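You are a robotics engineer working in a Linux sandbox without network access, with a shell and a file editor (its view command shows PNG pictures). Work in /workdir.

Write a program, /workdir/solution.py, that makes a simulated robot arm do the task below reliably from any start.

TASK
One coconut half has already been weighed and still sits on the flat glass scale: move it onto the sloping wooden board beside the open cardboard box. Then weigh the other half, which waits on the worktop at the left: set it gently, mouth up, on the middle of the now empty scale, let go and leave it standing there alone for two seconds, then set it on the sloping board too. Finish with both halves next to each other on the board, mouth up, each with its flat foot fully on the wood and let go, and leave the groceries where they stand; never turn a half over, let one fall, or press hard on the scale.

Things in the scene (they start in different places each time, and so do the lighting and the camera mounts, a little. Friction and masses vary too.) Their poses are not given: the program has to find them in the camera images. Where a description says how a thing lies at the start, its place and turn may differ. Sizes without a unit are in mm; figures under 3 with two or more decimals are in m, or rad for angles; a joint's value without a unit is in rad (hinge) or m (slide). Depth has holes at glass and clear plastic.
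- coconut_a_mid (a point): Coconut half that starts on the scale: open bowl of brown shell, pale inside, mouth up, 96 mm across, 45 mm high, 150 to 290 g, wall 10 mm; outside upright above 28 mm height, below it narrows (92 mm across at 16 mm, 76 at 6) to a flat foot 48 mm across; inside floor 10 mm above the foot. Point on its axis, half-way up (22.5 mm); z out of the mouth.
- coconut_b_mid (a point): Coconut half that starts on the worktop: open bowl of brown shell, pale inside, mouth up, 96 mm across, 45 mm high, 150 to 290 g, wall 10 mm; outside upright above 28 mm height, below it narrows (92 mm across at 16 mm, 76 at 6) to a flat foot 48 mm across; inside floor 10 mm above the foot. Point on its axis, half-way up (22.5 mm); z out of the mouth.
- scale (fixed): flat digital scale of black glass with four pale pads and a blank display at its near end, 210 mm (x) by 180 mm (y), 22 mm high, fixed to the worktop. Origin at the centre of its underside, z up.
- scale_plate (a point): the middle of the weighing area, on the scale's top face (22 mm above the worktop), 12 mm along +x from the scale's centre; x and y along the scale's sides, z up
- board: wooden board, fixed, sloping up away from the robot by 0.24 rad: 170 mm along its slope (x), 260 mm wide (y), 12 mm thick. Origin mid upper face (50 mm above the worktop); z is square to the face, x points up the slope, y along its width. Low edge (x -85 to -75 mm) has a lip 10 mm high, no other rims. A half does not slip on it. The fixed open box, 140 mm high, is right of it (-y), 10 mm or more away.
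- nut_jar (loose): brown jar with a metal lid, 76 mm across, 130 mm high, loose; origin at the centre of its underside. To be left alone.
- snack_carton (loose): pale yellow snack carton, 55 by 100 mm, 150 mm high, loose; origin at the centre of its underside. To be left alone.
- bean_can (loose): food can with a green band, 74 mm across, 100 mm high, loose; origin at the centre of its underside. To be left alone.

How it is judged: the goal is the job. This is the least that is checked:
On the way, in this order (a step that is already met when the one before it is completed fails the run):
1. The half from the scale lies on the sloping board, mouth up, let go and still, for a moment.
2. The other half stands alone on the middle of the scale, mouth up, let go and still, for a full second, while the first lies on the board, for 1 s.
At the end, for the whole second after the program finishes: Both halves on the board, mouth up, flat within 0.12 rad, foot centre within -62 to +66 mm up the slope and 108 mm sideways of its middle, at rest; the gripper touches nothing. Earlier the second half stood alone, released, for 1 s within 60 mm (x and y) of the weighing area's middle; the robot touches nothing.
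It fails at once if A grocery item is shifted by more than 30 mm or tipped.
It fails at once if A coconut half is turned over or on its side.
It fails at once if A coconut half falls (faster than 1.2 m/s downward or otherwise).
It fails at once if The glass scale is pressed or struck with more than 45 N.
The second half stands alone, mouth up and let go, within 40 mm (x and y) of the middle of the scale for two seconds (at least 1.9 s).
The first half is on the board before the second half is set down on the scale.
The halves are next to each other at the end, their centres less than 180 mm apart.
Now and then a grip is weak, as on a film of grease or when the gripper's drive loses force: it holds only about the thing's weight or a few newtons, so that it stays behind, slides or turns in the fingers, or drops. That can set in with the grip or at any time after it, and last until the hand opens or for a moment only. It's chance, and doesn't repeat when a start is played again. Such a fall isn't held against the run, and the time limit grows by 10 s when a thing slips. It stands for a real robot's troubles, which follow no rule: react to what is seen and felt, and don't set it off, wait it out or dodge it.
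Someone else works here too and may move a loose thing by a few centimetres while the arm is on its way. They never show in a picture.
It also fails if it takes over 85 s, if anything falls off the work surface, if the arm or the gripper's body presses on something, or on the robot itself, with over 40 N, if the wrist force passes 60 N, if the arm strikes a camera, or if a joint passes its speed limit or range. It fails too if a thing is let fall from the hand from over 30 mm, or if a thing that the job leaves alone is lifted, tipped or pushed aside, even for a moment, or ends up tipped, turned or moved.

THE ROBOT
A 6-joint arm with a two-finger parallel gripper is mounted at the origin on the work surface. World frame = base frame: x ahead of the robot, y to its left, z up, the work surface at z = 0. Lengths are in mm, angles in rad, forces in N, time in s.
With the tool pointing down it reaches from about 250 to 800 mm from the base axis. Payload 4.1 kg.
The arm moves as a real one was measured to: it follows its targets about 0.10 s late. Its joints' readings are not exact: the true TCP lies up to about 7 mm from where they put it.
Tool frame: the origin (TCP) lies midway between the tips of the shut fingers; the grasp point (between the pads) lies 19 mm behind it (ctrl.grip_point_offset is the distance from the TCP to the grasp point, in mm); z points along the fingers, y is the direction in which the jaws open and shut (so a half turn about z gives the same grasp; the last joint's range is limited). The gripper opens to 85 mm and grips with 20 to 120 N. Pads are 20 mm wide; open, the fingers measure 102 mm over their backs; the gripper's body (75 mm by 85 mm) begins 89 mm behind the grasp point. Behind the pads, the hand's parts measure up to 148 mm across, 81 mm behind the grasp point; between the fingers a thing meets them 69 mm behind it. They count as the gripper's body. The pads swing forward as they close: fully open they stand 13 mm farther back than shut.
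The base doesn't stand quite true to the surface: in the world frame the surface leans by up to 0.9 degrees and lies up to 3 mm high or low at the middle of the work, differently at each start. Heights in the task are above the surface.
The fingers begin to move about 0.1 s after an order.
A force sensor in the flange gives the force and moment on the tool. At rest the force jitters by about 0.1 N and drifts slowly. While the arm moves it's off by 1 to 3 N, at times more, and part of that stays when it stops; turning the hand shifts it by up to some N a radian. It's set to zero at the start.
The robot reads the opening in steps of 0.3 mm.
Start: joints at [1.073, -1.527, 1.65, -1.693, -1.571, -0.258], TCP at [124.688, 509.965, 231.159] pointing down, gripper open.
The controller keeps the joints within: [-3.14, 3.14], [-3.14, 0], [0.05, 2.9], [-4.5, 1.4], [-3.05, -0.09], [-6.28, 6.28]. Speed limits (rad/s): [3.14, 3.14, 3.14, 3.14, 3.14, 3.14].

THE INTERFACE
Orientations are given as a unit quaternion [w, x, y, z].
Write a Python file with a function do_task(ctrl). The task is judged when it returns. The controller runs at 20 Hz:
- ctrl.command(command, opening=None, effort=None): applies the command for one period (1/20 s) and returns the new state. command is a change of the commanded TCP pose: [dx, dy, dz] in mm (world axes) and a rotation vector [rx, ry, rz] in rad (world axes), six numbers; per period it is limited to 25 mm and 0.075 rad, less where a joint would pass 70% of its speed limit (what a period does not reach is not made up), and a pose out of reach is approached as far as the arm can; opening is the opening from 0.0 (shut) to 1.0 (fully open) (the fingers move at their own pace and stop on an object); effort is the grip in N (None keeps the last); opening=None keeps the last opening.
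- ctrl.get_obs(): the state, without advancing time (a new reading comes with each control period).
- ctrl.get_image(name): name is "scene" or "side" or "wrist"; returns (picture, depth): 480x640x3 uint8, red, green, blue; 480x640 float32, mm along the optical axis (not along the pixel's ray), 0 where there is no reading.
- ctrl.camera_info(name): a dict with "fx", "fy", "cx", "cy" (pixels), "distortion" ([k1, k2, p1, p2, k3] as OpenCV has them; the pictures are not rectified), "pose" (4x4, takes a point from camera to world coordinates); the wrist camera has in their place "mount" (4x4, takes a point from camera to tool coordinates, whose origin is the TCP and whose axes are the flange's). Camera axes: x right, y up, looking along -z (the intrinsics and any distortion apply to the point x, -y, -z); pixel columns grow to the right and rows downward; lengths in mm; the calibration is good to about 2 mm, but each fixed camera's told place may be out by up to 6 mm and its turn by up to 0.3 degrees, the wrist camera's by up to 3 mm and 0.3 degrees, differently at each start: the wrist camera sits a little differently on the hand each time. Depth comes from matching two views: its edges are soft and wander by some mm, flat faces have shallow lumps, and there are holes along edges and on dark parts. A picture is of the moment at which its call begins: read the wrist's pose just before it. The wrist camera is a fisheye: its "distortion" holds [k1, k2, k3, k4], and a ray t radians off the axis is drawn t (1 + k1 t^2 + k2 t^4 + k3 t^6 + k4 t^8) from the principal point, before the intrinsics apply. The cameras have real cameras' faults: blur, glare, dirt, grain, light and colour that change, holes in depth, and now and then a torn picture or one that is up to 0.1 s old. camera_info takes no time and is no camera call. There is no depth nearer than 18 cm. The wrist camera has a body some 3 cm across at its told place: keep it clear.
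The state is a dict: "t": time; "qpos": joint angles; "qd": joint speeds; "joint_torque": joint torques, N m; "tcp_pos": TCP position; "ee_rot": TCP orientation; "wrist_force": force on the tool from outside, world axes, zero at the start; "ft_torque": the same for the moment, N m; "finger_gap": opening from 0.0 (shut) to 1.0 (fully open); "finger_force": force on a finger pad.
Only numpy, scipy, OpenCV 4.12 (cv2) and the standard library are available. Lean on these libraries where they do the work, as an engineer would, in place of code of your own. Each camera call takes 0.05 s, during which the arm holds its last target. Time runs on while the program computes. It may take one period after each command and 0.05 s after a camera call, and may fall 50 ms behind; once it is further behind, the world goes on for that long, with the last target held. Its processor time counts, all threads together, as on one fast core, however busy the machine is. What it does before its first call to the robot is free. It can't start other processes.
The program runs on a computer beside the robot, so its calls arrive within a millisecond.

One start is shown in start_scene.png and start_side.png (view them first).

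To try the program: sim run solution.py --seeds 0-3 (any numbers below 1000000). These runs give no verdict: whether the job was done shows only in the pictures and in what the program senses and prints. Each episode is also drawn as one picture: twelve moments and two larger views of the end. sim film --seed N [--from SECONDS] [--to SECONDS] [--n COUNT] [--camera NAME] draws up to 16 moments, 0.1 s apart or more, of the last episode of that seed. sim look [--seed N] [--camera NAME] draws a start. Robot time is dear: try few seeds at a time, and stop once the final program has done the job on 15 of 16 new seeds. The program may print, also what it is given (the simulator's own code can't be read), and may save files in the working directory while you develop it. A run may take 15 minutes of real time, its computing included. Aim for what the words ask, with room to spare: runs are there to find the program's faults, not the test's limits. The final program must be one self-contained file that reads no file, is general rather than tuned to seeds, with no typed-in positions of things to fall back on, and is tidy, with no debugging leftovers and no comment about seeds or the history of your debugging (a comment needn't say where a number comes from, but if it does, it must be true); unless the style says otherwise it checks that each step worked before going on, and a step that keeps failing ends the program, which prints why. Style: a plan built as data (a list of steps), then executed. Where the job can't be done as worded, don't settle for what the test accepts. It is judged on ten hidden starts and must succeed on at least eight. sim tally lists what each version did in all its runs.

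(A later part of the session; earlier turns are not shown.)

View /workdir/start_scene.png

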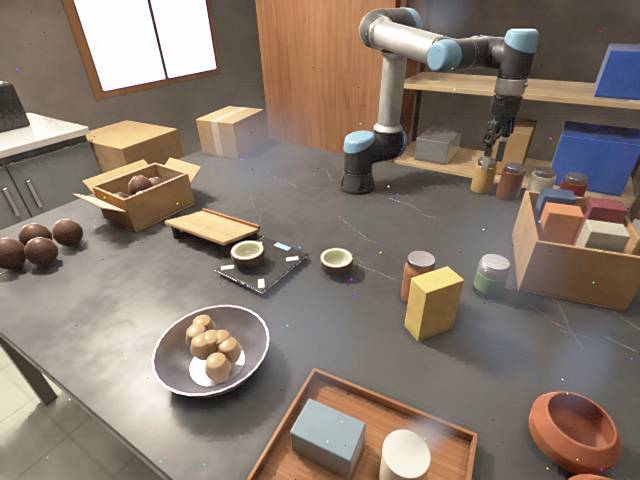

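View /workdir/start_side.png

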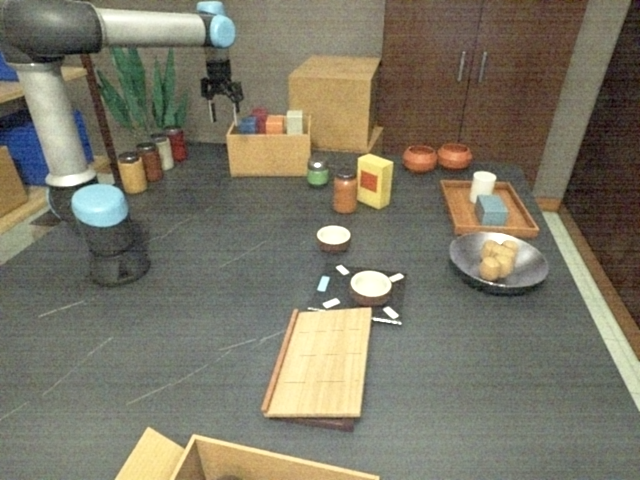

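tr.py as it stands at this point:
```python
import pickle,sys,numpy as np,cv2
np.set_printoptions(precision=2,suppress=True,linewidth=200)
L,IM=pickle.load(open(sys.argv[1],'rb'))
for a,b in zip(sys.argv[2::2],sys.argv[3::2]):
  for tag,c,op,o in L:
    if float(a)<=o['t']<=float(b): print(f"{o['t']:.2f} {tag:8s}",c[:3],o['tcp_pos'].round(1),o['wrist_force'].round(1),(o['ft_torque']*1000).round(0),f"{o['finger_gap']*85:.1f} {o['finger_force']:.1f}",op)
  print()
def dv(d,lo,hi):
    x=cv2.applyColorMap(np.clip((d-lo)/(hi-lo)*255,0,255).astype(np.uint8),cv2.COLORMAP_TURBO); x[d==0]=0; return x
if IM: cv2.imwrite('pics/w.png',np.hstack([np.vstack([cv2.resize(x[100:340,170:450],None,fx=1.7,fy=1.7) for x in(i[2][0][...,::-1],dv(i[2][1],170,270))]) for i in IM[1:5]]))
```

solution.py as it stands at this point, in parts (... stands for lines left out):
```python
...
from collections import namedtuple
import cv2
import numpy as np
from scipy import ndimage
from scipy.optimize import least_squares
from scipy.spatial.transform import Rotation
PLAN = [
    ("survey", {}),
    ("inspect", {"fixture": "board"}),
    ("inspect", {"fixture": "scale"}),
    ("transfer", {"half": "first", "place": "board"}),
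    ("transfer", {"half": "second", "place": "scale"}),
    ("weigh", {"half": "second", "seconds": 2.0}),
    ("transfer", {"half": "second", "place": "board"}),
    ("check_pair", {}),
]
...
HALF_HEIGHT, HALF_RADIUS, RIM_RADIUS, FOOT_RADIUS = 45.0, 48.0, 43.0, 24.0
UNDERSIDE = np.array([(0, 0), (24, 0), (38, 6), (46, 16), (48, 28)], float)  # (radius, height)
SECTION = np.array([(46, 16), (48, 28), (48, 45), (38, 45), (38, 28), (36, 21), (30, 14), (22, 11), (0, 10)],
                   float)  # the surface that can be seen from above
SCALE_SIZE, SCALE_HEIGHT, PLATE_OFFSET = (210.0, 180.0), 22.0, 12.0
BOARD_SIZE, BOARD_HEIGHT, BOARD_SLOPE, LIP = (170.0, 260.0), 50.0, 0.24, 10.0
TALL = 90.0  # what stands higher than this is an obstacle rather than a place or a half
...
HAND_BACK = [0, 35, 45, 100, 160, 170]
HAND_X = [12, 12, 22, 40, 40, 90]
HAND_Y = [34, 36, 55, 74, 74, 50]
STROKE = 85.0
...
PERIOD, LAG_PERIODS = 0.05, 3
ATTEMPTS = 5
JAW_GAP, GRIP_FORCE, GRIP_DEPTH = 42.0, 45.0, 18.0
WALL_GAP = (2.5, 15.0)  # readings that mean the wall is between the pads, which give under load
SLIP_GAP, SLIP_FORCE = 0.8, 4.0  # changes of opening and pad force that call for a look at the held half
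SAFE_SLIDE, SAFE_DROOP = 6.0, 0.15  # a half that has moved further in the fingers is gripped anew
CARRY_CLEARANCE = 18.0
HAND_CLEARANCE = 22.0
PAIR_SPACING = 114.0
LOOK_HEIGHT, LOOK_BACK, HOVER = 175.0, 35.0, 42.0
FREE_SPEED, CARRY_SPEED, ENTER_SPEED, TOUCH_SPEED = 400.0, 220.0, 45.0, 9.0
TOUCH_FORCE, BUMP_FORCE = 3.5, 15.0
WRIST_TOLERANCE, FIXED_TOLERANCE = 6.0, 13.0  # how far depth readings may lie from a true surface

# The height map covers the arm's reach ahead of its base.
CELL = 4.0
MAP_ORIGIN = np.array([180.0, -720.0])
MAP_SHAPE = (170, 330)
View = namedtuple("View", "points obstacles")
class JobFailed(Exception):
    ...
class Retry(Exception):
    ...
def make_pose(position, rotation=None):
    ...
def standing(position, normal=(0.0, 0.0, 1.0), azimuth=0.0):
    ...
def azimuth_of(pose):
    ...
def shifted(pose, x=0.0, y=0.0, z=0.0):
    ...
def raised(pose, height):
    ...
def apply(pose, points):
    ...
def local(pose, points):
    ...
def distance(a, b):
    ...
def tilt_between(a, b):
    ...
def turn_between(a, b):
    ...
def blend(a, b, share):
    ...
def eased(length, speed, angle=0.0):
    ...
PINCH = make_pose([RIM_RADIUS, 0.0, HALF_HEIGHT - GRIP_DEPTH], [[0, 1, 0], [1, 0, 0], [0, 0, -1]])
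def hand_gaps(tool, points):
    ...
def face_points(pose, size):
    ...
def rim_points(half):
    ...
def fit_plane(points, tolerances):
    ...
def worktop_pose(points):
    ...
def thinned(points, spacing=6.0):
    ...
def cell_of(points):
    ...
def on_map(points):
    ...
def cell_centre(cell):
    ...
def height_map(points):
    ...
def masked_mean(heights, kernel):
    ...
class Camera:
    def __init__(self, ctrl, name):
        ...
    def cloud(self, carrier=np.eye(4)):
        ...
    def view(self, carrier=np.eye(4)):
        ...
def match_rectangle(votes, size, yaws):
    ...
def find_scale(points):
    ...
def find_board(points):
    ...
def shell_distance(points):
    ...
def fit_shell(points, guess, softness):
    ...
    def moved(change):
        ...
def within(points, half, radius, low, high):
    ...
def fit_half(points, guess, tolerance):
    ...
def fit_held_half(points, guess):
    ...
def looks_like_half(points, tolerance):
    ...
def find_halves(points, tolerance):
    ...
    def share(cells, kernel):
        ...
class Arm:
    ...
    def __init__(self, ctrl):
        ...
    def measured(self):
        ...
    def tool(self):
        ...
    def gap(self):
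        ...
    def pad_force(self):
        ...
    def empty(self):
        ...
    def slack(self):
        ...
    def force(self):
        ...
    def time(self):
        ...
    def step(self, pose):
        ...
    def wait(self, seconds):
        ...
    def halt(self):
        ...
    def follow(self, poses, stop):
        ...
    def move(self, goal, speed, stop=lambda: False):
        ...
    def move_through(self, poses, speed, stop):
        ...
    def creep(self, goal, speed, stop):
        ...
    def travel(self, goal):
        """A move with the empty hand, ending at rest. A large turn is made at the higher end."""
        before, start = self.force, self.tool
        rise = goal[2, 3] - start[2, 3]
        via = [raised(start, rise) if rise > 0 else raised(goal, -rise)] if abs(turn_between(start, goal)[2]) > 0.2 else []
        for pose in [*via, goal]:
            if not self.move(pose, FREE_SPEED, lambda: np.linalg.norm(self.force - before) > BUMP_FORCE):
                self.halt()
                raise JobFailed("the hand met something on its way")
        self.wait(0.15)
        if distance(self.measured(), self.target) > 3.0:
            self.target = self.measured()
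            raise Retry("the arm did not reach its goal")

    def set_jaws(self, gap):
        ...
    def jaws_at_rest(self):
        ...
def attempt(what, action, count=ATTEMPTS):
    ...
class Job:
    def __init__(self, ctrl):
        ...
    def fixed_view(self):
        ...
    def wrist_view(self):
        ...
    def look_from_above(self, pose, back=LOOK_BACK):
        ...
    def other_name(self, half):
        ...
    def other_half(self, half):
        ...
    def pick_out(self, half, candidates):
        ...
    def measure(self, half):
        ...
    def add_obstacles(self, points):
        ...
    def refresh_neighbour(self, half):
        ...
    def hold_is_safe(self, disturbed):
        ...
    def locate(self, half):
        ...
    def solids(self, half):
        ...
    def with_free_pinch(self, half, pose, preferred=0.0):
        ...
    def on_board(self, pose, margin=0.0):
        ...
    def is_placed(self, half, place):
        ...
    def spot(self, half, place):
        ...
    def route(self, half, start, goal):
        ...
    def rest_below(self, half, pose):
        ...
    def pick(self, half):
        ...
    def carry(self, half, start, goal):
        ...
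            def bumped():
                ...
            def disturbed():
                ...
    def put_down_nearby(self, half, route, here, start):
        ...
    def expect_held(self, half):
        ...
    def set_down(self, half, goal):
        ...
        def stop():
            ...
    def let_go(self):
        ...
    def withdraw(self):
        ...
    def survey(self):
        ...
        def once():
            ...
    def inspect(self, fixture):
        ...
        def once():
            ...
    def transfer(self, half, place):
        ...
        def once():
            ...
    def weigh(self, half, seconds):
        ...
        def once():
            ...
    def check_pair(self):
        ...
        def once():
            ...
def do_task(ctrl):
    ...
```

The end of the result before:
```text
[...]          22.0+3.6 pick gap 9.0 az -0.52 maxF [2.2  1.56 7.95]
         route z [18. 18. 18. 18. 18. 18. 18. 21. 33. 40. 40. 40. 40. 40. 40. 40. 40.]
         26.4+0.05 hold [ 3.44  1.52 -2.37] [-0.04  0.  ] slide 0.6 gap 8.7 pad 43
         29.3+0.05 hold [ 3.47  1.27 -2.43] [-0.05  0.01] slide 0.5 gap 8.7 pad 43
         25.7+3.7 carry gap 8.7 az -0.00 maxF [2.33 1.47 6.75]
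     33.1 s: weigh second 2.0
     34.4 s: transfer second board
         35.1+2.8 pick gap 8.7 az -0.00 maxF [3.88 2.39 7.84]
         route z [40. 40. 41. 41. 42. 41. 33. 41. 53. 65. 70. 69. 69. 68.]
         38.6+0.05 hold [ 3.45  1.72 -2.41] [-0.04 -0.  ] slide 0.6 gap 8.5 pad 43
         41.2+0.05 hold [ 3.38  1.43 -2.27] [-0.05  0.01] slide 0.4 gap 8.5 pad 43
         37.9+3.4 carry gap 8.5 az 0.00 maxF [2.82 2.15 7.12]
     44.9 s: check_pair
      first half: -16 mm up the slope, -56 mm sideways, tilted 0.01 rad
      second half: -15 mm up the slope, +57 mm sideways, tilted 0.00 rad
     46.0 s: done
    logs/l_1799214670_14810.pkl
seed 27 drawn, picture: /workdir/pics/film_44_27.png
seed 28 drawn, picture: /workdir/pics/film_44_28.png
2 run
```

```bash
cd /workdir; sim film --seed 27 --from 21 --to 29 --n 12 --camera scene; python3 tr.py logs/l_1799214670_14810.pkl 42.6 44.3 | cut -c1-120; sed -n '/^class Job:/,$p' solution.py
```

```text
picture: /workdir/pics/part_2_27.png
42.64 set_down [ 0.11 -0.   -0.43] [ 675.7 -253.7   90.3] [-0.4  0.  -2.6] [  1. 378.  16.] 8.5 42.9 None
42.69 set_down [ 0.11 -0.   -0.43] [ 675.9 -253.7   90. ] [-1.3  0.6  1.2] [232. 536.  30.] 8.5 43.5 None
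42.74 set_down [ 0.11 -0.   -0.43] [ 676.1 -253.7   89.9] [-2.9  1.6  4.8] [474. 822.  59.] 8.5 44.1 None
42.79 set_down [-0.21  0.08  0.82] [ 676.3 -253.8   89.8] [-3.9  2.   6.7] [ 622. 1037.  103.] 8.5 44.5 None
42.84 let_go   [0. 0. 0.] [ 676.2 -253.7   89.9] [-3.1  1.1  3.7] [368. 996.  46.] 8.5 44.0 0.49411764705882355
42.89 let_go   [0. 0. 0.] [ 676.1 -253.7   89.9] [-2.4  0.9  1.8] [241. 849.  19.] 8.5 43.8 None
42.94 let_go   [0. 0. 0.] [ 676.  -253.7   89.8] [-0.2 -0.1  0. ] [-17. 333.  -4.] 14.3 0.0 None
42.99 let_go   [0. 0. 0.] [ 676.1 -253.7   89.9] [-0.3  0.1  0.2] [ -1. 341.  -4.] 21.9 0.0 None
43.04 let_go   [0. 0. 0.] [ 676.1 -253.7   89.9] [-0.3  0.2  0.3] [  1. 331.  21.] 29.2 0.0 None
43.09 let_go   [0. 0. 0.] [ 676.1 -253.7   89.9] [-0.7  0.2  0.5] [ -9. 337.   4.] 36.7 0.0 None
43.14 let_go   [0. 0. 0.] [ 676.1 -253.7   89.9] [-0.4  0.3  0.2] [ -3. 339.   2.] 41.7 0.0 None
43.19 let_go   [0. 0. 0.] [ 676.1 -253.7   89.9] [-0.4  0.2  0.3] [ -1. 332.   3.] 42.0 0.0 None
43.24 let_go   [0. 0. 0.] [ 676.1 -253.7   89.9] [-0.5  0.1  0.3] [ -9. 343.   0.] 42.0 0.0 None
43.29 let_go   [0. 0. 0.] [ 676.1 -253.7   89.9] [-0.3  0.2  0.3] [  1. 357.   1.] 42.0 0.1 None
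43.34 let_go   [-0.32 -0.    1.54] [ 676.  -253.7   89.9] [-0.9  0.4  0. ] [ 34. 450.  19.] 42.0 0.2 None
43.39 let_go   [-0.92 -0.01  4.42] [ 675.7 -253.7   90.6] [-0.3 -0.2 -0.7] [  4. 350.  14.] 42.0 0.1 None
43.44 let_go   [-1.41 -0.02  6.77] [ 675.1 -253.6   93. ] [ 0.3 -0.2 -1. ] [  1. 329.  -8.] 42.0 0.0 None
43.49 let_go   [-1.73 -0.02  8.31] [ 674.1 -253.6   97.7] [-0.  -0.4 -1.4] [ -5. 335.   5.] 42.0 0.0 None
43.54 let_go   [-1.84 -0.02  8.84] [ 672.8 -253.7  104.4] [-0.1  0.6 -0.9] [ -8. 327.  19.] 42.0 0.0 None
43.59 let_go   [-1.73 -0.02  8.31] [ 671.2 -253.7  112.4] [-0.6  0.6 -0.2] [ -5. 344.   7.] 42.0 0.0 None
43.64 let_go   [-1.41 -0.02  6.77] [ 669.7 -253.8  120.8] [-1.3 -0.3 -0. ] [  6. 327.  14.] 42.0 0.0 None
43.69 let_go   [-0.92 -0.01  4.42] [ 668.2 -253.9  128.6] [-1.3 -0.3  0.6] [-13. 332.   7.] 42.0 0.0 None
43.74 let_go   [-0.32 -0.    1.54] [ 667.1 -254.   134.7] [-1.2  0.1  1.3] [-11. 330.  15.] 42.0 0.0 None
43.79 let_go   [0. 0. 0.] [ 666.3 -254.   138.6] [-1.  -0.3  1.5] [ -1. 344.   0.] 42.0 0.0 None
43.84 let_go   [0. 0. 0.] [ 665.9 -254.   140.3] [-0.4  0.1  0.8] [  1. 349.   4.] 42.0 0.0 None
43.89 let_go   [0. 0. 0.] [ 665.7 -254.   140.8] [-0.1  0.   0.5] [  9. 343.   7.] 42.0 0.0 None
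43.94 locate   [ 0.32 -0.58  1.48] [ 665.6 -253.9  140.9] [-0.2 -0.  -0. ] [ 11. 375.   9.] 42.0 0.0 None
43.99 locate   [ 0.95 -1.71  4.33] [ 665.6 -254.1  141.5] [-1.3  0.  -0.7] [ 46. 406.  19.] 42.0 0.0 None
44.04 locate   [ 1.51 -2.72  6.89] [ 666.  -255.   143.8] [-0.9  1.  -0.8] [ 62. 459.  21.] 42.0 0.0 None
44.09 locate   [ 1.97 -3.55  8.97] [ 667.  -257.   148.5] [-1.1 -0.1 -0.5] [ 76. 429.   4.] 42.0 0.0 None
44.14 locate   [ 2.29 -4.13 10.45] [ 668.6 -259.8  155.6] [-1.2 -0.4 -1. ] [ 60. 387.  -1.] 42.0 0.0 None
44.19 locate   [ 2.46 -4.43 11.22] [ 670.8 -263.5  164.6] [-0.4 -0.2 -1.1] [ 34. 289.  16.] 42.0 0.0 None
44.24 locate   [ 2.46 -4.43 11.22] [ 673.2 -267.7  175. ] [-0.7 -0.4  0.8] [  6. 225.  -5.] 42.0 0.0 None
44.29 locate   [ 2.29 -4.13 10.45] [ 675.8 -272.   186. ] [-0.3  0.2  0.5] [-17. 160.  16.] 42.0 0.0 None

class Job:
    def __init__(self, ctrl):
        self.fixed_cameras = [Camera(ctrl, name) for name in ("scene", "side")]
        self.wrist = Camera(ctrl, "wrist")
        self.arm = Arm(ctrl)
        self.scale = self.board = None
        self.halves = {}
        self.obstacles = np.empty((0, 3))
        self.hold = PINCH  # the tool in the frame of the held half
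        self.released_at = None

    # Seeing.

    def fixed_view(self):
        views = [camera.view()[0] for camera in self.fixed_cameras]
        return View(*map(np.vstack, zip(*views)))

    def wrist_view(self):
        self.arm.state = self.arm.ctrl.get_obs()
        tool = self.arm.measured()
        view, worktop = self.wrist.view(tool)
        tool = np.linalg.inv(worktop) @ tool
        return View(*(points[hand_gaps(tool, points) > 4.0] for points in view)), worktop

    def look_from_above(self, pose, back=LOOK_BACK):
        """Bring the wrist camera over the pose, clear of the fingers' shadow."""
        tool = shifted(standing(pose[:3, 3]) @ PINCH, x=-back)
        tool[2, 3] = pose[2, 3] + LOOK_HEIGHT
        self.arm.travel(tool)

    def other_name(self, half):
        return next(name for name in self.halves if name != half)

    def other_half(self, half):
        return self.halves[self.other_name(half)]

    def pick_out(self, half, candidates):
        """The candidate that is this half: nearest to its last place, and not the other half."""
        last, other = self.halves[half], self.other_half(half)
        candidates = [pose for pose in candidates if distance(pose, other) > min(distance(pose, last), 60.0)]
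        return min(candidates, key=lambda pose: distance(pose, last), default=None)

    def measure(self, half):
        """Update the half's pose once two wrist pictures agree on it; False if they don't."""
        previous = None
        for _ in range(4):
            view, worktop = self.wrist_view()
            near = view.points[np.linalg.norm(view.points[:, :2] - self.halves[half][:2, 3], axis=1) < 150.0]
            pose = fit_half(near, self.halves[half] if previous is None else previous, WRIST_TOLERANCE)
            if pose is None:
                pose = self.pick_out(half, find_halves(near, WRIST_TOLERANCE))
            if pose is not None and previous is not None and distance(pose, previous) < 2.5:
                self.halves[half] = blend(previous, pose, 0.5)
                self.arm.worktop = worktop
                self.add_obstacles(view.obstacles)
                return True
            previous = pose
        return False

    def add_obstacles(self, points):
        for pose in self.halves.values():
            points = points[np.linalg.norm(points - shifted(pose, z=HALF_HEIGHT)[:3, 3], axis=1) > HALF_RADIUS + 12.0]
        self.obstacles = thinned(np.vstack([self.obstacles, points]))

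    def refresh_neighbour(self, half):
        """See with the fixed cameras whether the other half has been moved on the board."""
        name = self.other_name(half)
        if self.on_board(self.halves[name]):
            points = within(self.fixed_view().points, self.board, 170.0, -80.0, 80.0)
            pose = self.pick_out(name, find_halves(points, FIXED_TOLERANCE))
            if pose is not None and FIXED_TOLERANCE < distance(pose, self.halves[name]) < 100.0:
                x, y, _ = local(self.board, pose[:3, 3])
                self.halves[name] = shifted(self.board, x, y)

    def hold_is_safe(self, disturbed):
        """Measure how the half hangs in the fingers. Unseen, it is trusted only if nothing was felt."""
        for _ in range(2):
            if self.arm.empty:
                return False
            points = self.wrist.cloud()[0]
            points = points[np.abs(points[:, :2]).max(1) < 120.0]
            beside_fingers = (np.abs(points[:, 0]) > 15.0) | (np.abs(points[:, 1]) > 22.0) | (points[:, 2] > 4.0)
            pose = fit_held_half(points[beside_fingers], np.linalg.inv(self.hold))
            if pose is not None:
                self.hold = np.linalg.inv(pose)
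                break
            self.arm.wait(PERIOD)
        return (not self.arm.slack and (pose is not None or not disturbed)
                and self.hold[2, 3] - PINCH[2, 3] < SAFE_SLIDE and tilt_between(self.hold, PINCH) < SAFE_DROOP)

    def locate(self, half):
        """Look at the half from above; if it isn't there, ask the fixed cameras where to look next."""
        self.look_from_above(self.halves[half])
        if not self.measure(half):
            pose = self.pick_out(half, find_halves(self.fixed_view().points, FIXED_TOLERANCE))
            if pose is not None:
                self.halves[half] = pose
            raise Retry("the half is not seen mouth up where it should be")

    def solids(self, half):
        """Points on everything but this half that it and the hand must keep clear of."""
        lip = face_points(shifted(self.board, x=(LIP - BOARD_SIZE[0]) / 2, z=LIP), (2 * LIP, BOARD_SIZE[1]))
        return np.vstack([face_points(self.scale, SCALE_SIZE), face_points(self.board, BOARD_SIZE), lip,
                          rim_points(self.other_half(half)), self.obstacles])

    # Choosing.

    def with_free_pinch(self, half, pose, preferred=0.0):
        """The pose turned about its axis so that the hand has room at the pinch."""
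        solids = np.vstack([self.solids(half), face_points(standing([*pose[:2, 3], 0.0]), (250.0, 250.0))])
        solids = solids[np.linalg.norm(solids[:, :2] - pose[:2, 3], axis=1) < 250.0]
        options = []
        for azimuth in np.radians(np.arange(-105, 76, 15)):
            option = standing(pose[:3, 3], pose[:3, 2], azimuth)
            room = min(hand_gaps(option @ PINCH, solids).min(initial=np.inf), HAND_CLEARANCE)
            options.append((room - abs(azimuth - preferred), room, option))
        _, room, option = max(options, key=lambda entry: entry[0])
        if room < 4.0:
            raise Retry("there is no room for the hand at the rim")
        return option

    def on_board(self, pose, margin=0.0):
        x, y, z = local(self.board, pose[:3, 3])
        return (-62.0 + margin < x < BOARD_SIZE[0] / 2 - FOOT_RADIUS - margin and abs(z) < 6.0
                and abs(y) < BOARD_SIZE[1] / 2 - FOOT_RADIUS - margin and tilt_between(pose, self.board) < 0.09)

    def is_placed(self, half, place):
        pose = self.halves[half]
        if place == "board":
            other = self.other_half(half)
            return self.on_board(pose, 8.0) and (not self.on_board(other) or distance(pose, other) < 160.0)
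        x, y, z = local(self.scale, pose[:3, 3])
        return max(abs(x - PLATE_OFFSET), abs(y)) < 18.0 and abs(z) < 6.0 and tilt_between(pose, self.scale) < 0.09

    def spot(self, half, place):
        """Where the half is to stand. The first goes to the board's far side, so none is carried over it."""
        if place == "scale":
            return shifted(self.scale, x=PLATE_OFFSET)
        other = self.other_half(half)
        if not self.on_board(other):
            return shifted(self.board, y=-PAIR_SPACING / 2)
        taken = local(self.board, other[:3, 3])[1]
        side = 1.0 if taken < 0.0 else -1.0
        limit = BOARD_SIZE[1] / 2 - FOOT_RADIUS - 10.0
        sideways = np.clip(taken + side * PAIR_SPACING, -limit, limit)
        if abs(sideways - taken) < 2 * HALF_RADIUS + 3.0:
            raise JobFailed("the half on the board leaves no room beside it")
        return shifted(self.board, y=sideways)

    def route(self, half, start, goal):
        """Poses of the carried half, a few mm apart, kept as low as the things beneath allow."""
        way = goal[:2, 3] - start[:2, 3]
        length = np.linalg.norm(way)
        shares = np.linspace(0, 1, int(length / 8) + 2)
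        solids = self.solids(half)
        along = (solids[:, :2] - start[:2, 3]) @ way / max(length, 1.0)
        aside = np.linalg.norm(solids[:, :2] - start[:2, 3] - np.outer(along, way) / max(length, 1.0), axis=1)
        # A neighbour at either end is only left or approached, never passed over.
        neighbour = (((along < 0) & (solids[:, 2] > start[2, 3] + 25.0))
                     | ((along > length) & (solids[:, 2] > goal[2, 3] + 25.0)))
        solids = solids[~neighbour & (aside < 160.0)]
        poses = [blend(start, goal, share) for share in shares]
        heights = []
        for pose in poses:
            pose[2, 3] = 0.0
            x, y, z = local(pose, solids).T
            radius = np.hypot(x, y) - 6.0
            under = (z - np.interp(radius, *UNDERSIDE.T))[radius < HALF_RADIUS] / pose[2, 2]
            height = max(under.max(initial=0.0), HALF_RADIUS * np.linalg.norm(pose[:2, 2]) / 2) + CARRY_CLEARANCE
            while hand_gaps(raised(pose, height) @ PINCH, solids).min(initial=np.inf) < 4.0:
                height += 10.0
            heights.append(height)
        ramps = np.array(heights) - 0.5 * length * np.abs(shares[:, None] - shares)
        heights = np.maximum(heights, ndimage.gaussian_filter1d(ramps.max(1), 1.0, mode="nearest"))
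        return [raised(pose, height) for pose, height in zip(poses, heights)]

    def rest_below(self, half, pose):
        """Where the carried half would stand if lowered from this pose; None above an edge or a thing."""
        rest = standing([*pose[:2, 3], 0.0])
        for face, size, margin in ((self.scale, SCALE_SIZE, FOOT_RADIUS + 6.0), (self.board, BOARD_SIZE, 55.0)):
            foot = np.append(pose[:2, 3], face[2, 3] - (pose[:2, 3] - face[:2, 3]) @ face[:2, 2] / face[2, 2])
            if np.all(np.abs(local(face, foot)[:2]) < np.array(size) / 2 - margin):
                rest = make_pose(foot, face[:3, :3])
        x, y, z = local(rest, self.solids(half)).T
        if np.any((np.hypot(x, y) < HALF_RADIUS + 6.0) & (z > 3.0)):
            return None
        return standing(rest[:3, 3], rest[:3, 2], azimuth_of(pose))

    # Handling.

    def pick(self, half):
        """Pinch the half's rim; returns the pose in which it stands."""
        arm = self.arm
        pose = self.with_free_pinch(half, self.halves[half])
        for _ in range(4):
            arm.travel(shifted(pose, z=HOVER) @ PINCH)
            if not self.measure(half):
                self.withdraw()
                raise Retry("the half is lost from sight")
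            planned, pose = pose, self.with_free_pinch(half, self.halves[half], azimuth_of(pose))
            if distance(pose, planned) < 5.0 and np.linalg.norm(turn_between(pose, planned)) < 0.1:
                break
        else:
            raise Retry("the half does not stay in one place")
        before = arm.wait(0.1)
        if not arm.creep(pose @ PINCH, ENTER_SPEED, lambda: np.linalg.norm(arm.force - before) > 1.5 * TOUCH_FORCE):
            self.withdraw()
            raise Retry("a finger met something on its way to the rim")
        arm.set_jaws(0.0)
        gap = arm.jaws_at_rest()
        if not WALL_GAP[0] < gap < WALL_GAP[1]:
            self.let_go()
            raise Retry(f"the jaws stopped at {gap:.1f} mm, which is not the wall")
        self.hold = PINCH
        return pose

    def carry(self, half, start, goal):
        """Take the held half to just above the goal. If it slips far, put it down and ask for a retry."""
        arm = self.arm
        route = self.route(half, start, goal)
        lifted = arm.move(route[0] @ PINCH, CARRY_SPEED / 4, lambda: arm.empty or arm.slack)
        here, arrived = 0, False
        for leg in range(4):
            if not self.hold_is_safe(disturbed=leg > 0 and not arrived) or not lifted:
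                break
            if arrived:
                return
            gap, pad_force, force = arm.gap, arm.pad_force, arm.force

            def bumped():
                return np.linalg.norm(arm.force - force) > BUMP_FORCE

            def disturbed():
                return abs(arm.gap - gap) > SLIP_GAP or abs(arm.pad_force - pad_force) > SLIP_FORCE or bumped()

            arrived = arm.move_through([pose @ self.hold for pose in route[here:]], CARRY_SPEED, disturbed)
            here = int(np.argmin([distance(pose @ self.hold, arm.tool) for pose in route]))
            if bumped():
                arm.halt()
                route = route[:max(here - 2, 1)]
                break
            if not arrived:
                arm.wait(0.2)
        self.put_down_nearby(half, route, min(here, len(route) - 1), start)
        raise Retry("the half slipped in the fingers or met something, and was put down")

    def put_down_nearby(self, half, route, here, start):
        """Set the half down at the nearest place along its route where it can stand."""
        self.expect_held(half)
        rests = ((index, self.rest_below(half, route[index]))
                 for index in np.argsort(np.abs(np.arange(len(route)) - here)))
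        there, rest = next((entry for entry in rests if entry[1] is not None), (0, start))
        if there != here:
            stride = 1 if there > here else -1
            poses = [route[index] @ self.hold for index in range(here + stride, there + stride, stride)]
            self.arm.move_through(poses, CARRY_SPEED, lambda: self.arm.empty)
        self.set_down(half, rest)

    def expect_held(self, half):
        """If the fingers are empty, expect the half below them, back off and ask for a retry."""
        if self.arm.empty:
            held = self.arm.tool @ np.linalg.inv(PINCH)
            self.halves[half] = standing([*held[:2, 3], max(held[2, 3] - CARRY_CLEARANCE, 0.0)])
            self.withdraw()
            self.arm.set_jaws(JAW_GAP)
            raise Retry("the half slipped out of the fingers")

    def set_down(self, half, goal):
        """Lower the held half, foot flat, until it is felt to stand, and let go."""
        arm = self.arm
        self.expect_held(half)
        before = arm.force

        def stop():
            return (arm.force - before) @ goal[:3, 2] > TOUCH_FORCE or arm.empty

        height = local(goal, (arm.tool @ np.linalg.inv(self.hold))[:3, 3])[2]
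        if not arm.move(shifted(goal, z=np.clip(height, 0.0, 6.0)) @ self.hold, 4 * TOUCH_SPEED, stop):
            arm.halt()
        self.expect_held(half)
        # Turning the hand shifts the force reading, so only a force well above that is a touch already.
        resting = arm.wait(0.1)
        if (resting - before) @ goal[:3, 2] < TOUCH_FORCE:
            before = resting
            arm.creep(shifted(goal, z=-6.0) @ self.hold, TOUCH_SPEED, stop)
            self.expect_held(half)
        self.halves[half] = goal
        self.let_go()

    def let_go(self):
        self.arm.set_jaws(JAW_GAP)
        if self.arm.jaws_at_rest() < JAW_GAP - 8.0:
            raise JobFailed("the jaws do not open")
        self.withdraw()

    def withdraw(self):
        self.arm.move(shifted(self.arm.tool, z=-HOVER - 10.0), FREE_SPEED / 2)
        self.released_at = self.arm.time

    # The steps of the plan.

    def survey(self):
        """Find everything roughly with the fixed cameras."""
        def once():
            view = self.fixed_view()
            self.scale, self.board = find_scale(view.points), find_board(view.points)
            halves = sorted(find_halves(view.points, FIXED_TOLERANCE), key=lambda pose: distance(pose, self.scale))
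            if len(halves) < 2 or halves[0][2, 3] < SCALE_HEIGHT / 2 or halves[1][2, 3] > SCALE_HEIGHT / 2:
                raise Retry("no half on the scale with another on the worktop is seen")
            self.halves = dict(zip(("first", "second"), halves))
            self.add_obstacles(view.obstacles)

        self.arm.set_jaws(JAW_GAP)
        attempt("survey", once)

    def inspect(self, fixture):
        """Measure the board or the scale with the wrist camera, until two sightings agree."""
        def once():
            before = getattr(self, fixture)
            self.look_from_above(raised(before, 40.0), back=100.0)
            pose = {"board": find_board, "scale": find_scale}[fixture](self.wrist_view()[0].points)
            setattr(self, fixture, pose)
            if distance(pose, before) > 20.0:
                raise Retry("it is not where it was seen before")

        attempt(f"inspecting the {fixture}", once)

    def transfer(self, half, place):
        """Bring the half to the place and see that it stands there."""
        def once():
            self.locate(half)
            if self.is_placed(half, place):
                return
            if place == "board":
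                self.refresh_neighbour(half)
            goal = self.with_free_pinch(half, self.spot(half, place))
            self.carry(half, self.pick(half), goal)
            self.set_down(half, goal)
            self.locate(half)
            if not self.is_placed(half, place):
                raise Retry(f"the half does not stand where it should on the {place}")

        attempt(f"{half} half to the {place}", once)

    def weigh(self, half, seconds):
        """Leave the half alone on the scale, and see that it is still there afterwards."""
        def once():
            self.arm.wait(self.released_at + seconds + 0.2 - self.arm.time)
            if not (self.measure(half) and self.is_placed(half, "scale")):
                self.transfer(half, "scale")
                raise Retry("the half did not stay on the middle of the scale")

        attempt("weighing", once, 3)

    def check_pair(self):
        """See that both halves stand side by side on the board, and put back one that doesn't."""
        def once():
            self.look_from_above(self.board, back=90.0)
            for half in self.halves:
                if not (self.measure(half) and self.is_placed(half, "board")):
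                    self.transfer(half, "board")
                    raise Retry(f"the {half} half had to be seen to again")

        attempt("final check", once, 3)
        for half, pose in self.halves.items():
            x, y, _ = local(self.board, pose[:3, 3])
            print(f"  {half} half: {x:+.0f} mm up the slope, {y:+.0f} mm sideways, "
                  f"tilted {tilt_between(pose, self.board):.2f} rad")


def do_task(ctrl):
    job = Job(ctrl)
    try:
        for step, arguments in PLAN:
            print(f"{job.arm.time:5.1f} s: {step}", *arguments.values())
            getattr(job, step)(**arguments)
    except JobFailed as failure:
        print(f"{job.arm.time:5.1f} s: stopped, because {failure}")
    else:
        print(f"{job.arm.time:5.1f} s: done")
```

View /workdir/pics/part_2_27.png

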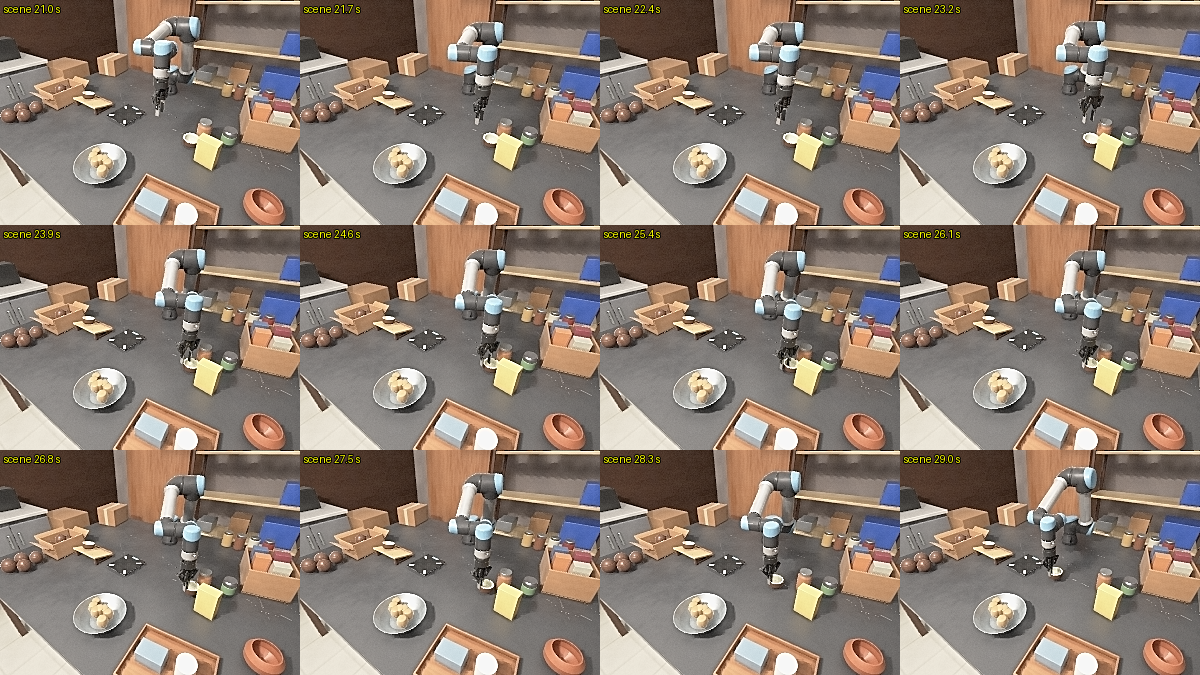

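```bash
cd /workdir; python3 - <<'E'
s=open('solution.py').read()
def rep(a,b,n=1):
    global s
    assert s.count(a)==n,(a,s.count(a))
    s=s.replace(a,b)
def between(a,b,new):
    global s
    i=s.index(a); j=s.index(b,i); s=s[:i]+new+s[j:]
between("    def is_placed","    def route",'''    def is_placed(self, half, place):
        """Whether the half stands well inside the place, and on the board beside the other or its spot."""
        pose, other = self.halves[half], self.other_half(half)
        if place == "scale":
            x, y, z = local(self.spot(half, place), pose[:3, 3])
            return max(abs(x), abs(y)) < 18.0 and abs(z) < 6.0 and tilt_between(pose, self.scale) < 0.09
        if self.on_board(other):
            return self.on_board(pose, 8.0) and distance(pose, other) < 160.0
        return self.on_board(pose, 8.0) and local(self.board, pose[:3, 3])[1] < -PAIR_SPACING / 4

    def spot(self, half, place):
        """Where the half is to stand. The first goes to the board's right side, so none is carried over it."""
        if place == "scale":
            return shifted(self.scale, x=PLATE_OFFSET)
        other = self.other_half(half)
        if not self.on_board(other):
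            return shifted(self.board, y=-PAIR_SPACING / 2)
        taken_x, taken_y, _ = local(self.board, other[:3, 3])
        limit = BOARD_SIZE[1] / 2 - FOOT_RADIUS - 12.0
        x, y = np.mgrid[-20:46:5, -limit:limit + 1:2].reshape(2, -1)
        cost = np.abs(np.hypot(x - taken_x, y - taken_y) - PAIR_SPACING) + 0.2 * np.abs(x) + 5.0 * (y < taken_y)
        return shifted(self.board, x[cost.argmin()], y[cost.argmin()])

''')
rep("def hold_is_safe(self, disturbed):","def hold_is_safe(self, slip_felt):")
rep("(pose is not None or not disturbed)","(pose is not None or not slip_felt)")
rep("hold_is_safe(disturbed=leg","hold_is_safe(slip_felt=leg")
rep("        # Turning the hand shifts the force reading, so only a force well above that is a touch already.\n","        # The force reading is off while the arm moves, so only a force that lasts at rest is a touch.\n")
rep('''        via = [raised(start, rise) if rise > 0 else raised(goal, -rise)] if abs(turn_between(start, goal)[2]) > 0.2 else []
        for pose in [*via, goal]:
''','''        corner = raised(start, rise) if rise > 0 else raised(goal, -rise)
        for pose in [corner, goal] if abs(turn_between(start, goal)[2]) > 0.2 else [goal]:
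''')
rep('''np.linalg.norm(arm.force - before) > 1.5 * TOUCH_FORCE''','''np.linalg.norm(arm.force - before) > SNAG_FORCE''')
rep("TOUCH_FORCE, BUMP_FORCE = 3.5, 15.0","TOUCH_FORCE, SNAG_FORCE, BUMP_FORCE = 3.5, 5.5, 15.0")
open('solution.py','w').write(s)
E
awk 'length>120{print FILENAME": "FNR}' solution.py; python3 -m pyflakes solution.py 2>&1 | head; sim run solution.py --seeds 100-107
```

```text
seed 100: ran (47.78 s, 0.43 s of it while the program computed)
  peaks (forces smoothed over 0.04 s; joint_speed as a share of its limit): {'wrist_N': 11.42, 'joint_speed': 0.44}
  printed:
      0.1 s: survey
      0.5 s: inspect board
      5.7 s: inspect scale
      7.8 s: transfer first board
     20.1 s: transfer second scale
     32.9 s: weigh second 2.0
     34.2 s: transfer second board
     45.4 s: check_pair
      first half: -48 mm up the slope, -56 mm sideways, tilted 0.00 rad
      second half: -42 mm up the slope, +40 mm sideways, tilted 0.00 rad
     46.5 s: done
seed 101: ran (50.26 s, 0.46 s of it while the program computed)
  peaks (forces smoothed over 0.04 s; joint_speed as a share of its limit): {'wrist_N': 8.99, 'joint_speed': 0.45}
  printed:
      0.1 s: survey
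      0.5 s: inspect board
      5.8 s: inspect scale
      8.2 s: transfer first board
     21.6 s: transfer second scale
     34.8 s: weigh second 2.0
     36.1 s: transfer second board
     47.8 s: check_pair
      first half: -0 mm up the slope, -57 mm sideways, tilted 0.00 rad
      second half: -1 mm up the slope, +58 mm sideways, tilted 0.00 rad
     49.0 s: done
seed 102: ran (45.43 s, 0.48 s of it while the program computed)
  peaks (forces smoothed over 0.04 s; joint_speed as a share of its limit): {'wrist_N': 10.63, 'joint_speed': 0.43}; upsets: ['coconut_b was moved 26 mm at 9.8 s']
  printed:
      0.1 s: survey
      0.5 s: inspect board
      5.7 s: inspect scale
      7.5 s: transfer first board
     18.9 s: transfer second scale
     31.3 s: weigh second 2.0
     32.6 s: transfer second board
     43.0 s: check_pair
      first half: -2 mm up the slope, -58 mm sideways, tilted 0.00 rad
      second half: -1 mm up the slope, +55 mm sideways, tilted 0.00 rad
     44.1 s: done
seed 103: ran (74.26 s, 2.21 s of it while the program computed)
  peaks (forces smoothed over 0.04 s; joint_speed as a share of its limit): {'wrist_N': 11.08, 'joint_speed': 0.45}; upsets: ['coconut_b was moved 18 mm at 9.0 s']
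  printed:
      0.1 s: survey
      0.5 s: inspect board
      5.6 s: inspect scale
      7.5 s: transfer first board
     19.5 s: transfer second scale
     31.5 s: weigh second 2.0
     32.8 s: transfer second board
      second half to the board: the half does not stand where it should on the board
      second half to the board: the half does not stand where it should on the board
      second half to the board: the half is not seen mouth up where it should be
      second half to the board: the half is not seen mouth up where it should be
      second half to the board: the half is not seen mouth up where it should be
     73.0 s: stopped, because second half to the board failed 5 times; the last time the half is not seen mouth up where it should be
seed 104: ran (51.06 s, 0.41 s of it while the program computed)
  peaks (forces smoothed over 0.04 s; joint_speed as a share of its limit): {'wrist_N': 6.71, 'joint_speed': 0.47}
  printed:
      0.1 s: survey
      0.4 s: inspect board
      5.2 s: inspect scale
      6.8 s: transfer first board
     17.7 s: transfer second scale
      second half to the scale: the half slipped in the fingers or met something, and was put down
     36.9 s: weigh second 2.0
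     38.2 s: transfer second board
     48.6 s: check_pair
      first half: -3 mm up the slope, -57 mm sideways, tilted 0.00 rad
      second half: -2 mm up the slope, +54 mm sideways, tilted 0.00 rad
     49.8 s: done
seed 105: ran (26.41 s, 0.46 s of it while the program computed)
  peaks (forces smoothed over 0.04 s; joint_speed as a share of its limit): {'wrist_N': 12.27, 'joint_speed': 0.46}; upsets: ['coconut_b was moved 29 mm at 21.9 s']
  printed:
      0.1 s: survey
      0.5 s: inspect board
      5.3 s: inspect scale
      7.3 s: transfer first board
     19.4 s: transfer second scale
      second half to the scale: there is no room for the hand at the rim
      second half to the scale: there is no room for the hand at the rim
      second half to the scale: there is no room for the hand at the rim
      second half to the scale: there is no room for the hand at the rim
      second half to the scale: there is no room for the hand at the rim
     25.1 s: stopped, because second half to the scale failed 5 times; the last time there is no room for the hand at the rim
seed 106: ran (44.98 s, 0.38 s of it while the program computed)
  peaks (forces smoothed over 0.04 s; joint_speed as a share of its limit): {'wrist_N': 9.71, 'joint_speed': 0.41}
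  printed:
      0.1 s: survey
      0.4 s: inspect board
      5.3 s: inspect scale
      7.1 s: transfer first board
     18.2 s: transfer second scale
     30.8 s: weigh second 2.0
     32.1 s: transfer second board
     42.5 s: check_pair
      first half: -15 mm up the slope, -58 mm sideways, tilted 0.00 rad
      second half: -15 mm up the slope, +56 mm sideways, tilted 0.00 rad
     43.7 s: done
seed 107: ran (43.81 s, 0.41 s of it while the program computed)
  peaks (forces smoothed over 0.04 s; joint_speed as a share of its limit): {'wrist_N': 9.15, 'joint_speed': 0.44}
  printed:
      0.1 s: survey
      0.5 s: inspect board
      5.4 s: inspect scale
      6.9 s: transfer first board
     17.6 s: transfer second scale
     30.1 s: weigh second 2.0
     31.4 s: transfer second board
     41.4 s: check_pair
      first half: -15 mm up the slope, -57 mm sideways, tilted 0.00 rad
      second half: -16 mm up the slope, +57 mm sideways, tilted 0.00 rad
     42.5 s: done
seed 100 drawn, picture: /workdir/pics/film_52_100.png
seed 101 drawn, picture: /workdir/pics/film_52_101.png
seed 102 drawn, picture: /workdir/pics/film_52_102.png
seed 103 drawn, picture: /workdir/pics/film_52_103.png
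seed 104 drawn, picture: /workdir/pics/film_52_104.png
seed 105 drawn, picture: /workdir/pics/film_52_105.png
seed 106 drawn, picture: /workdir/pics/film_52_106.png
seed 107 drawn, picture: /workdir/pics/film_52_107.png
8 run
```

View /workdir/pics/film_52_103.png

View /workdir/pics/film_52_105.png

View /workdir/pics/film_52_100.png

```bash
cd /workdir; sim film --seed 103 --from 38 --to 47 --n 16 --camera side
```

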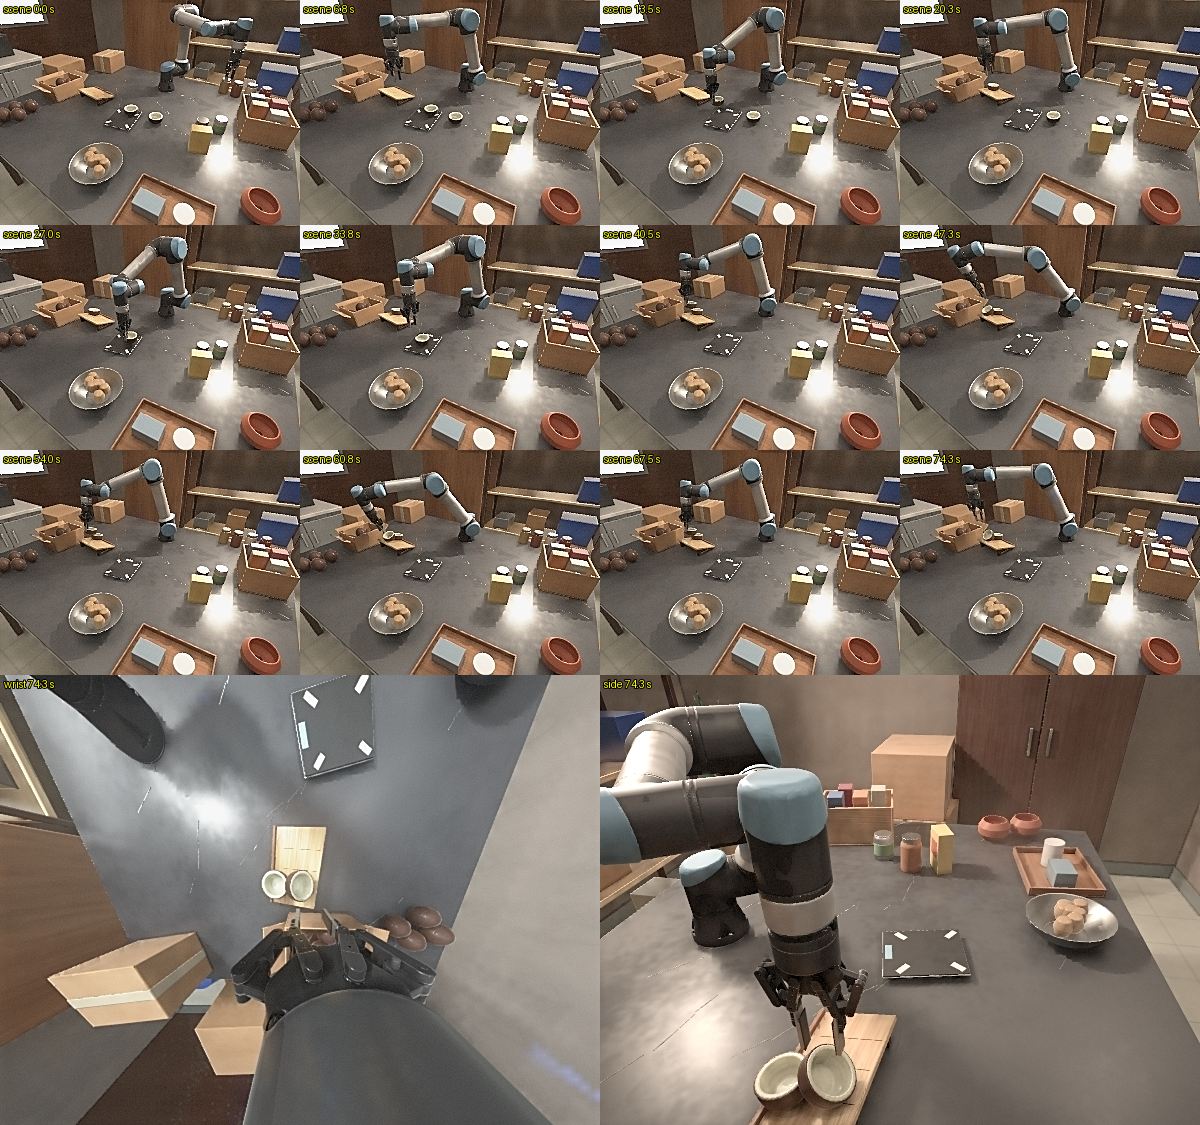

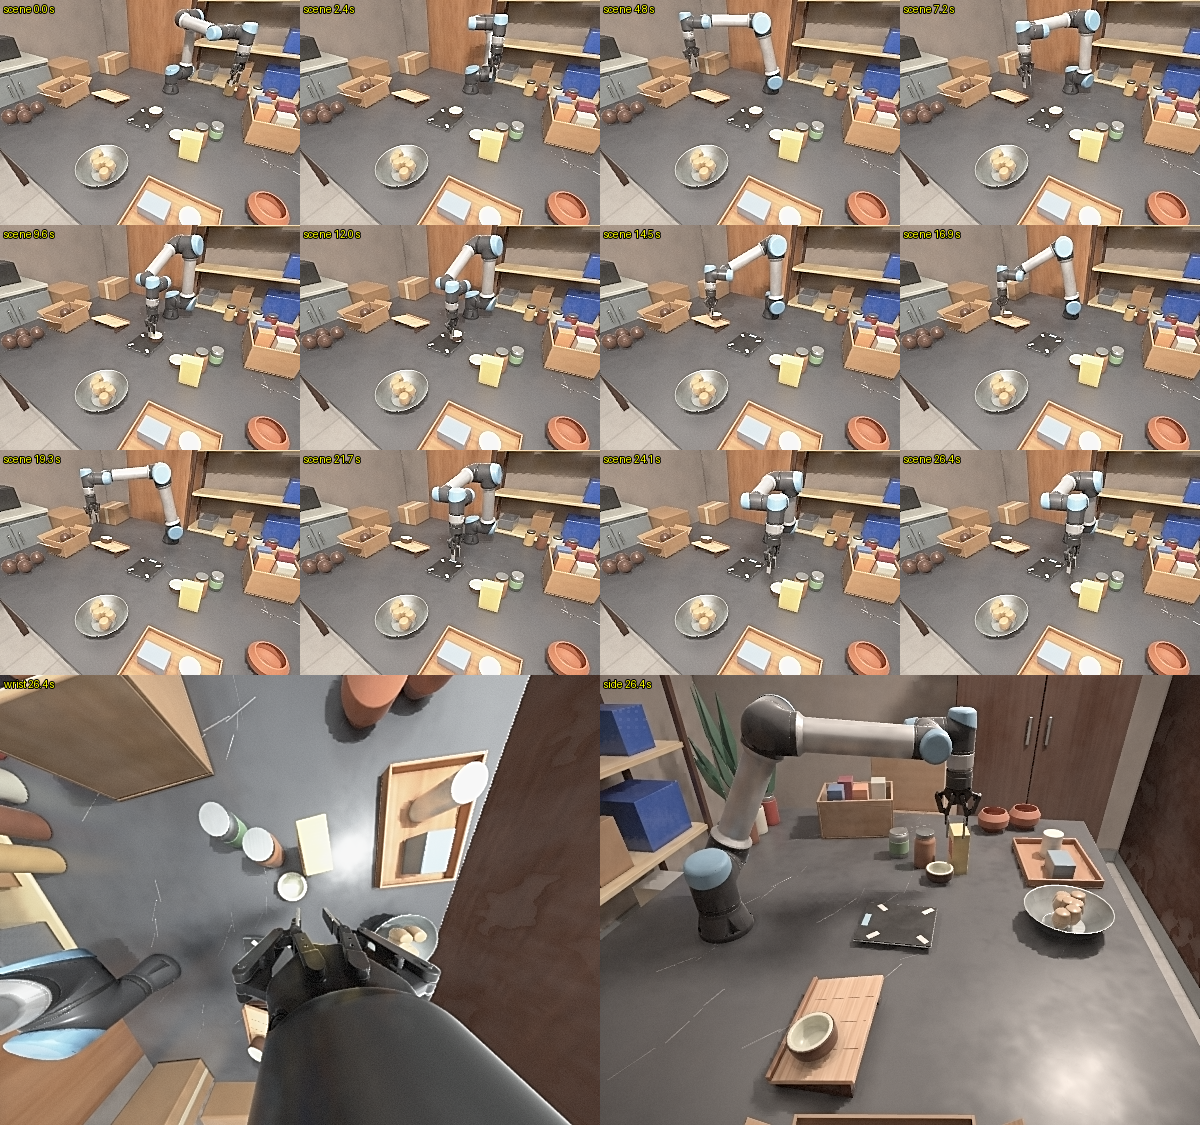

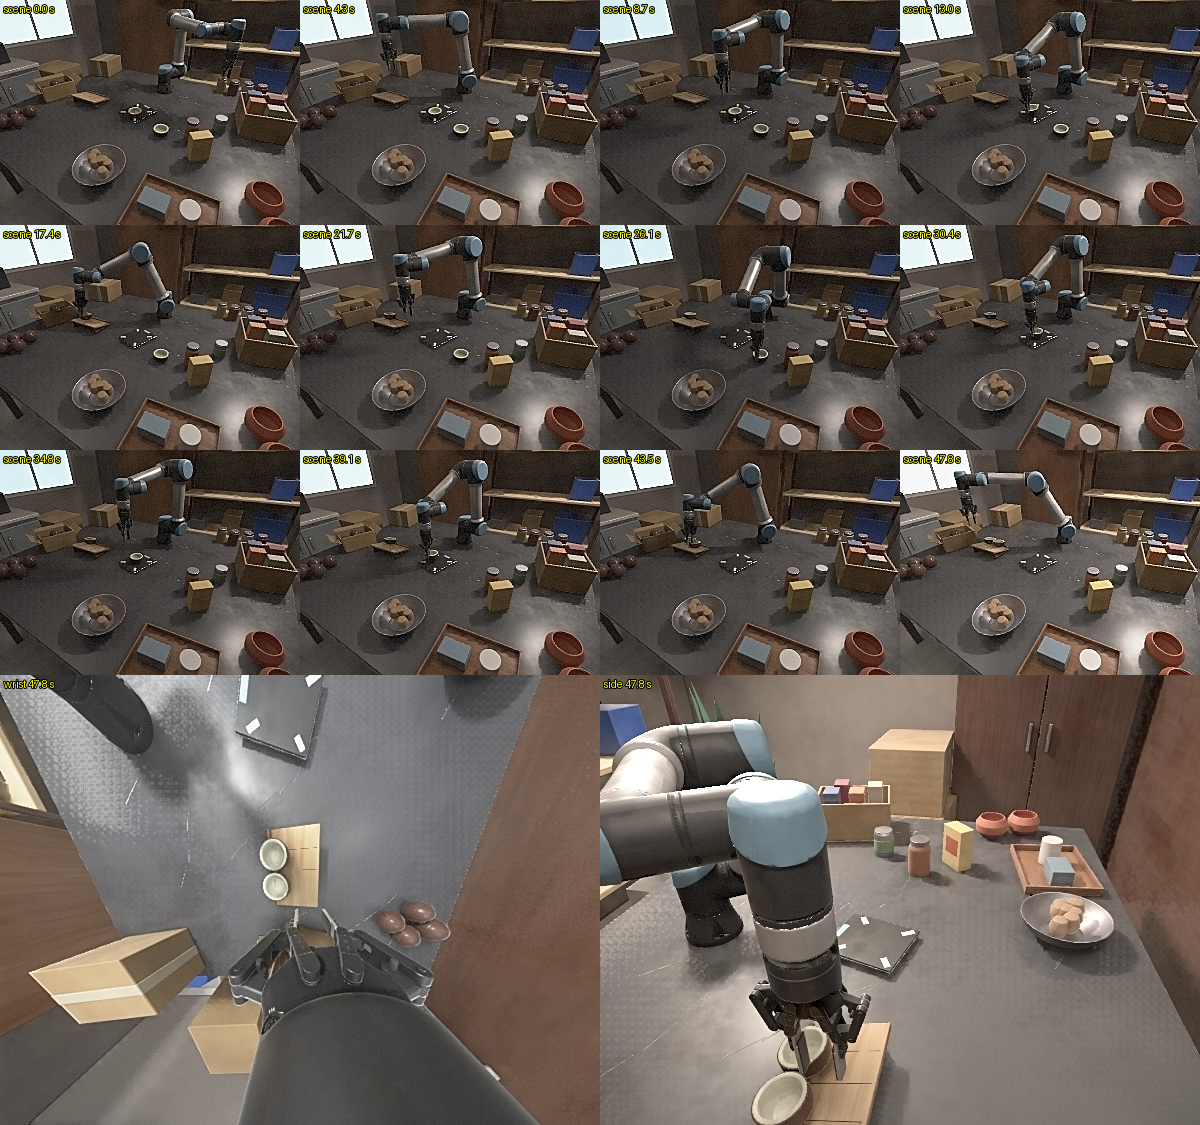

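```text
picture: /workdir/pics/part_3_103.png
```

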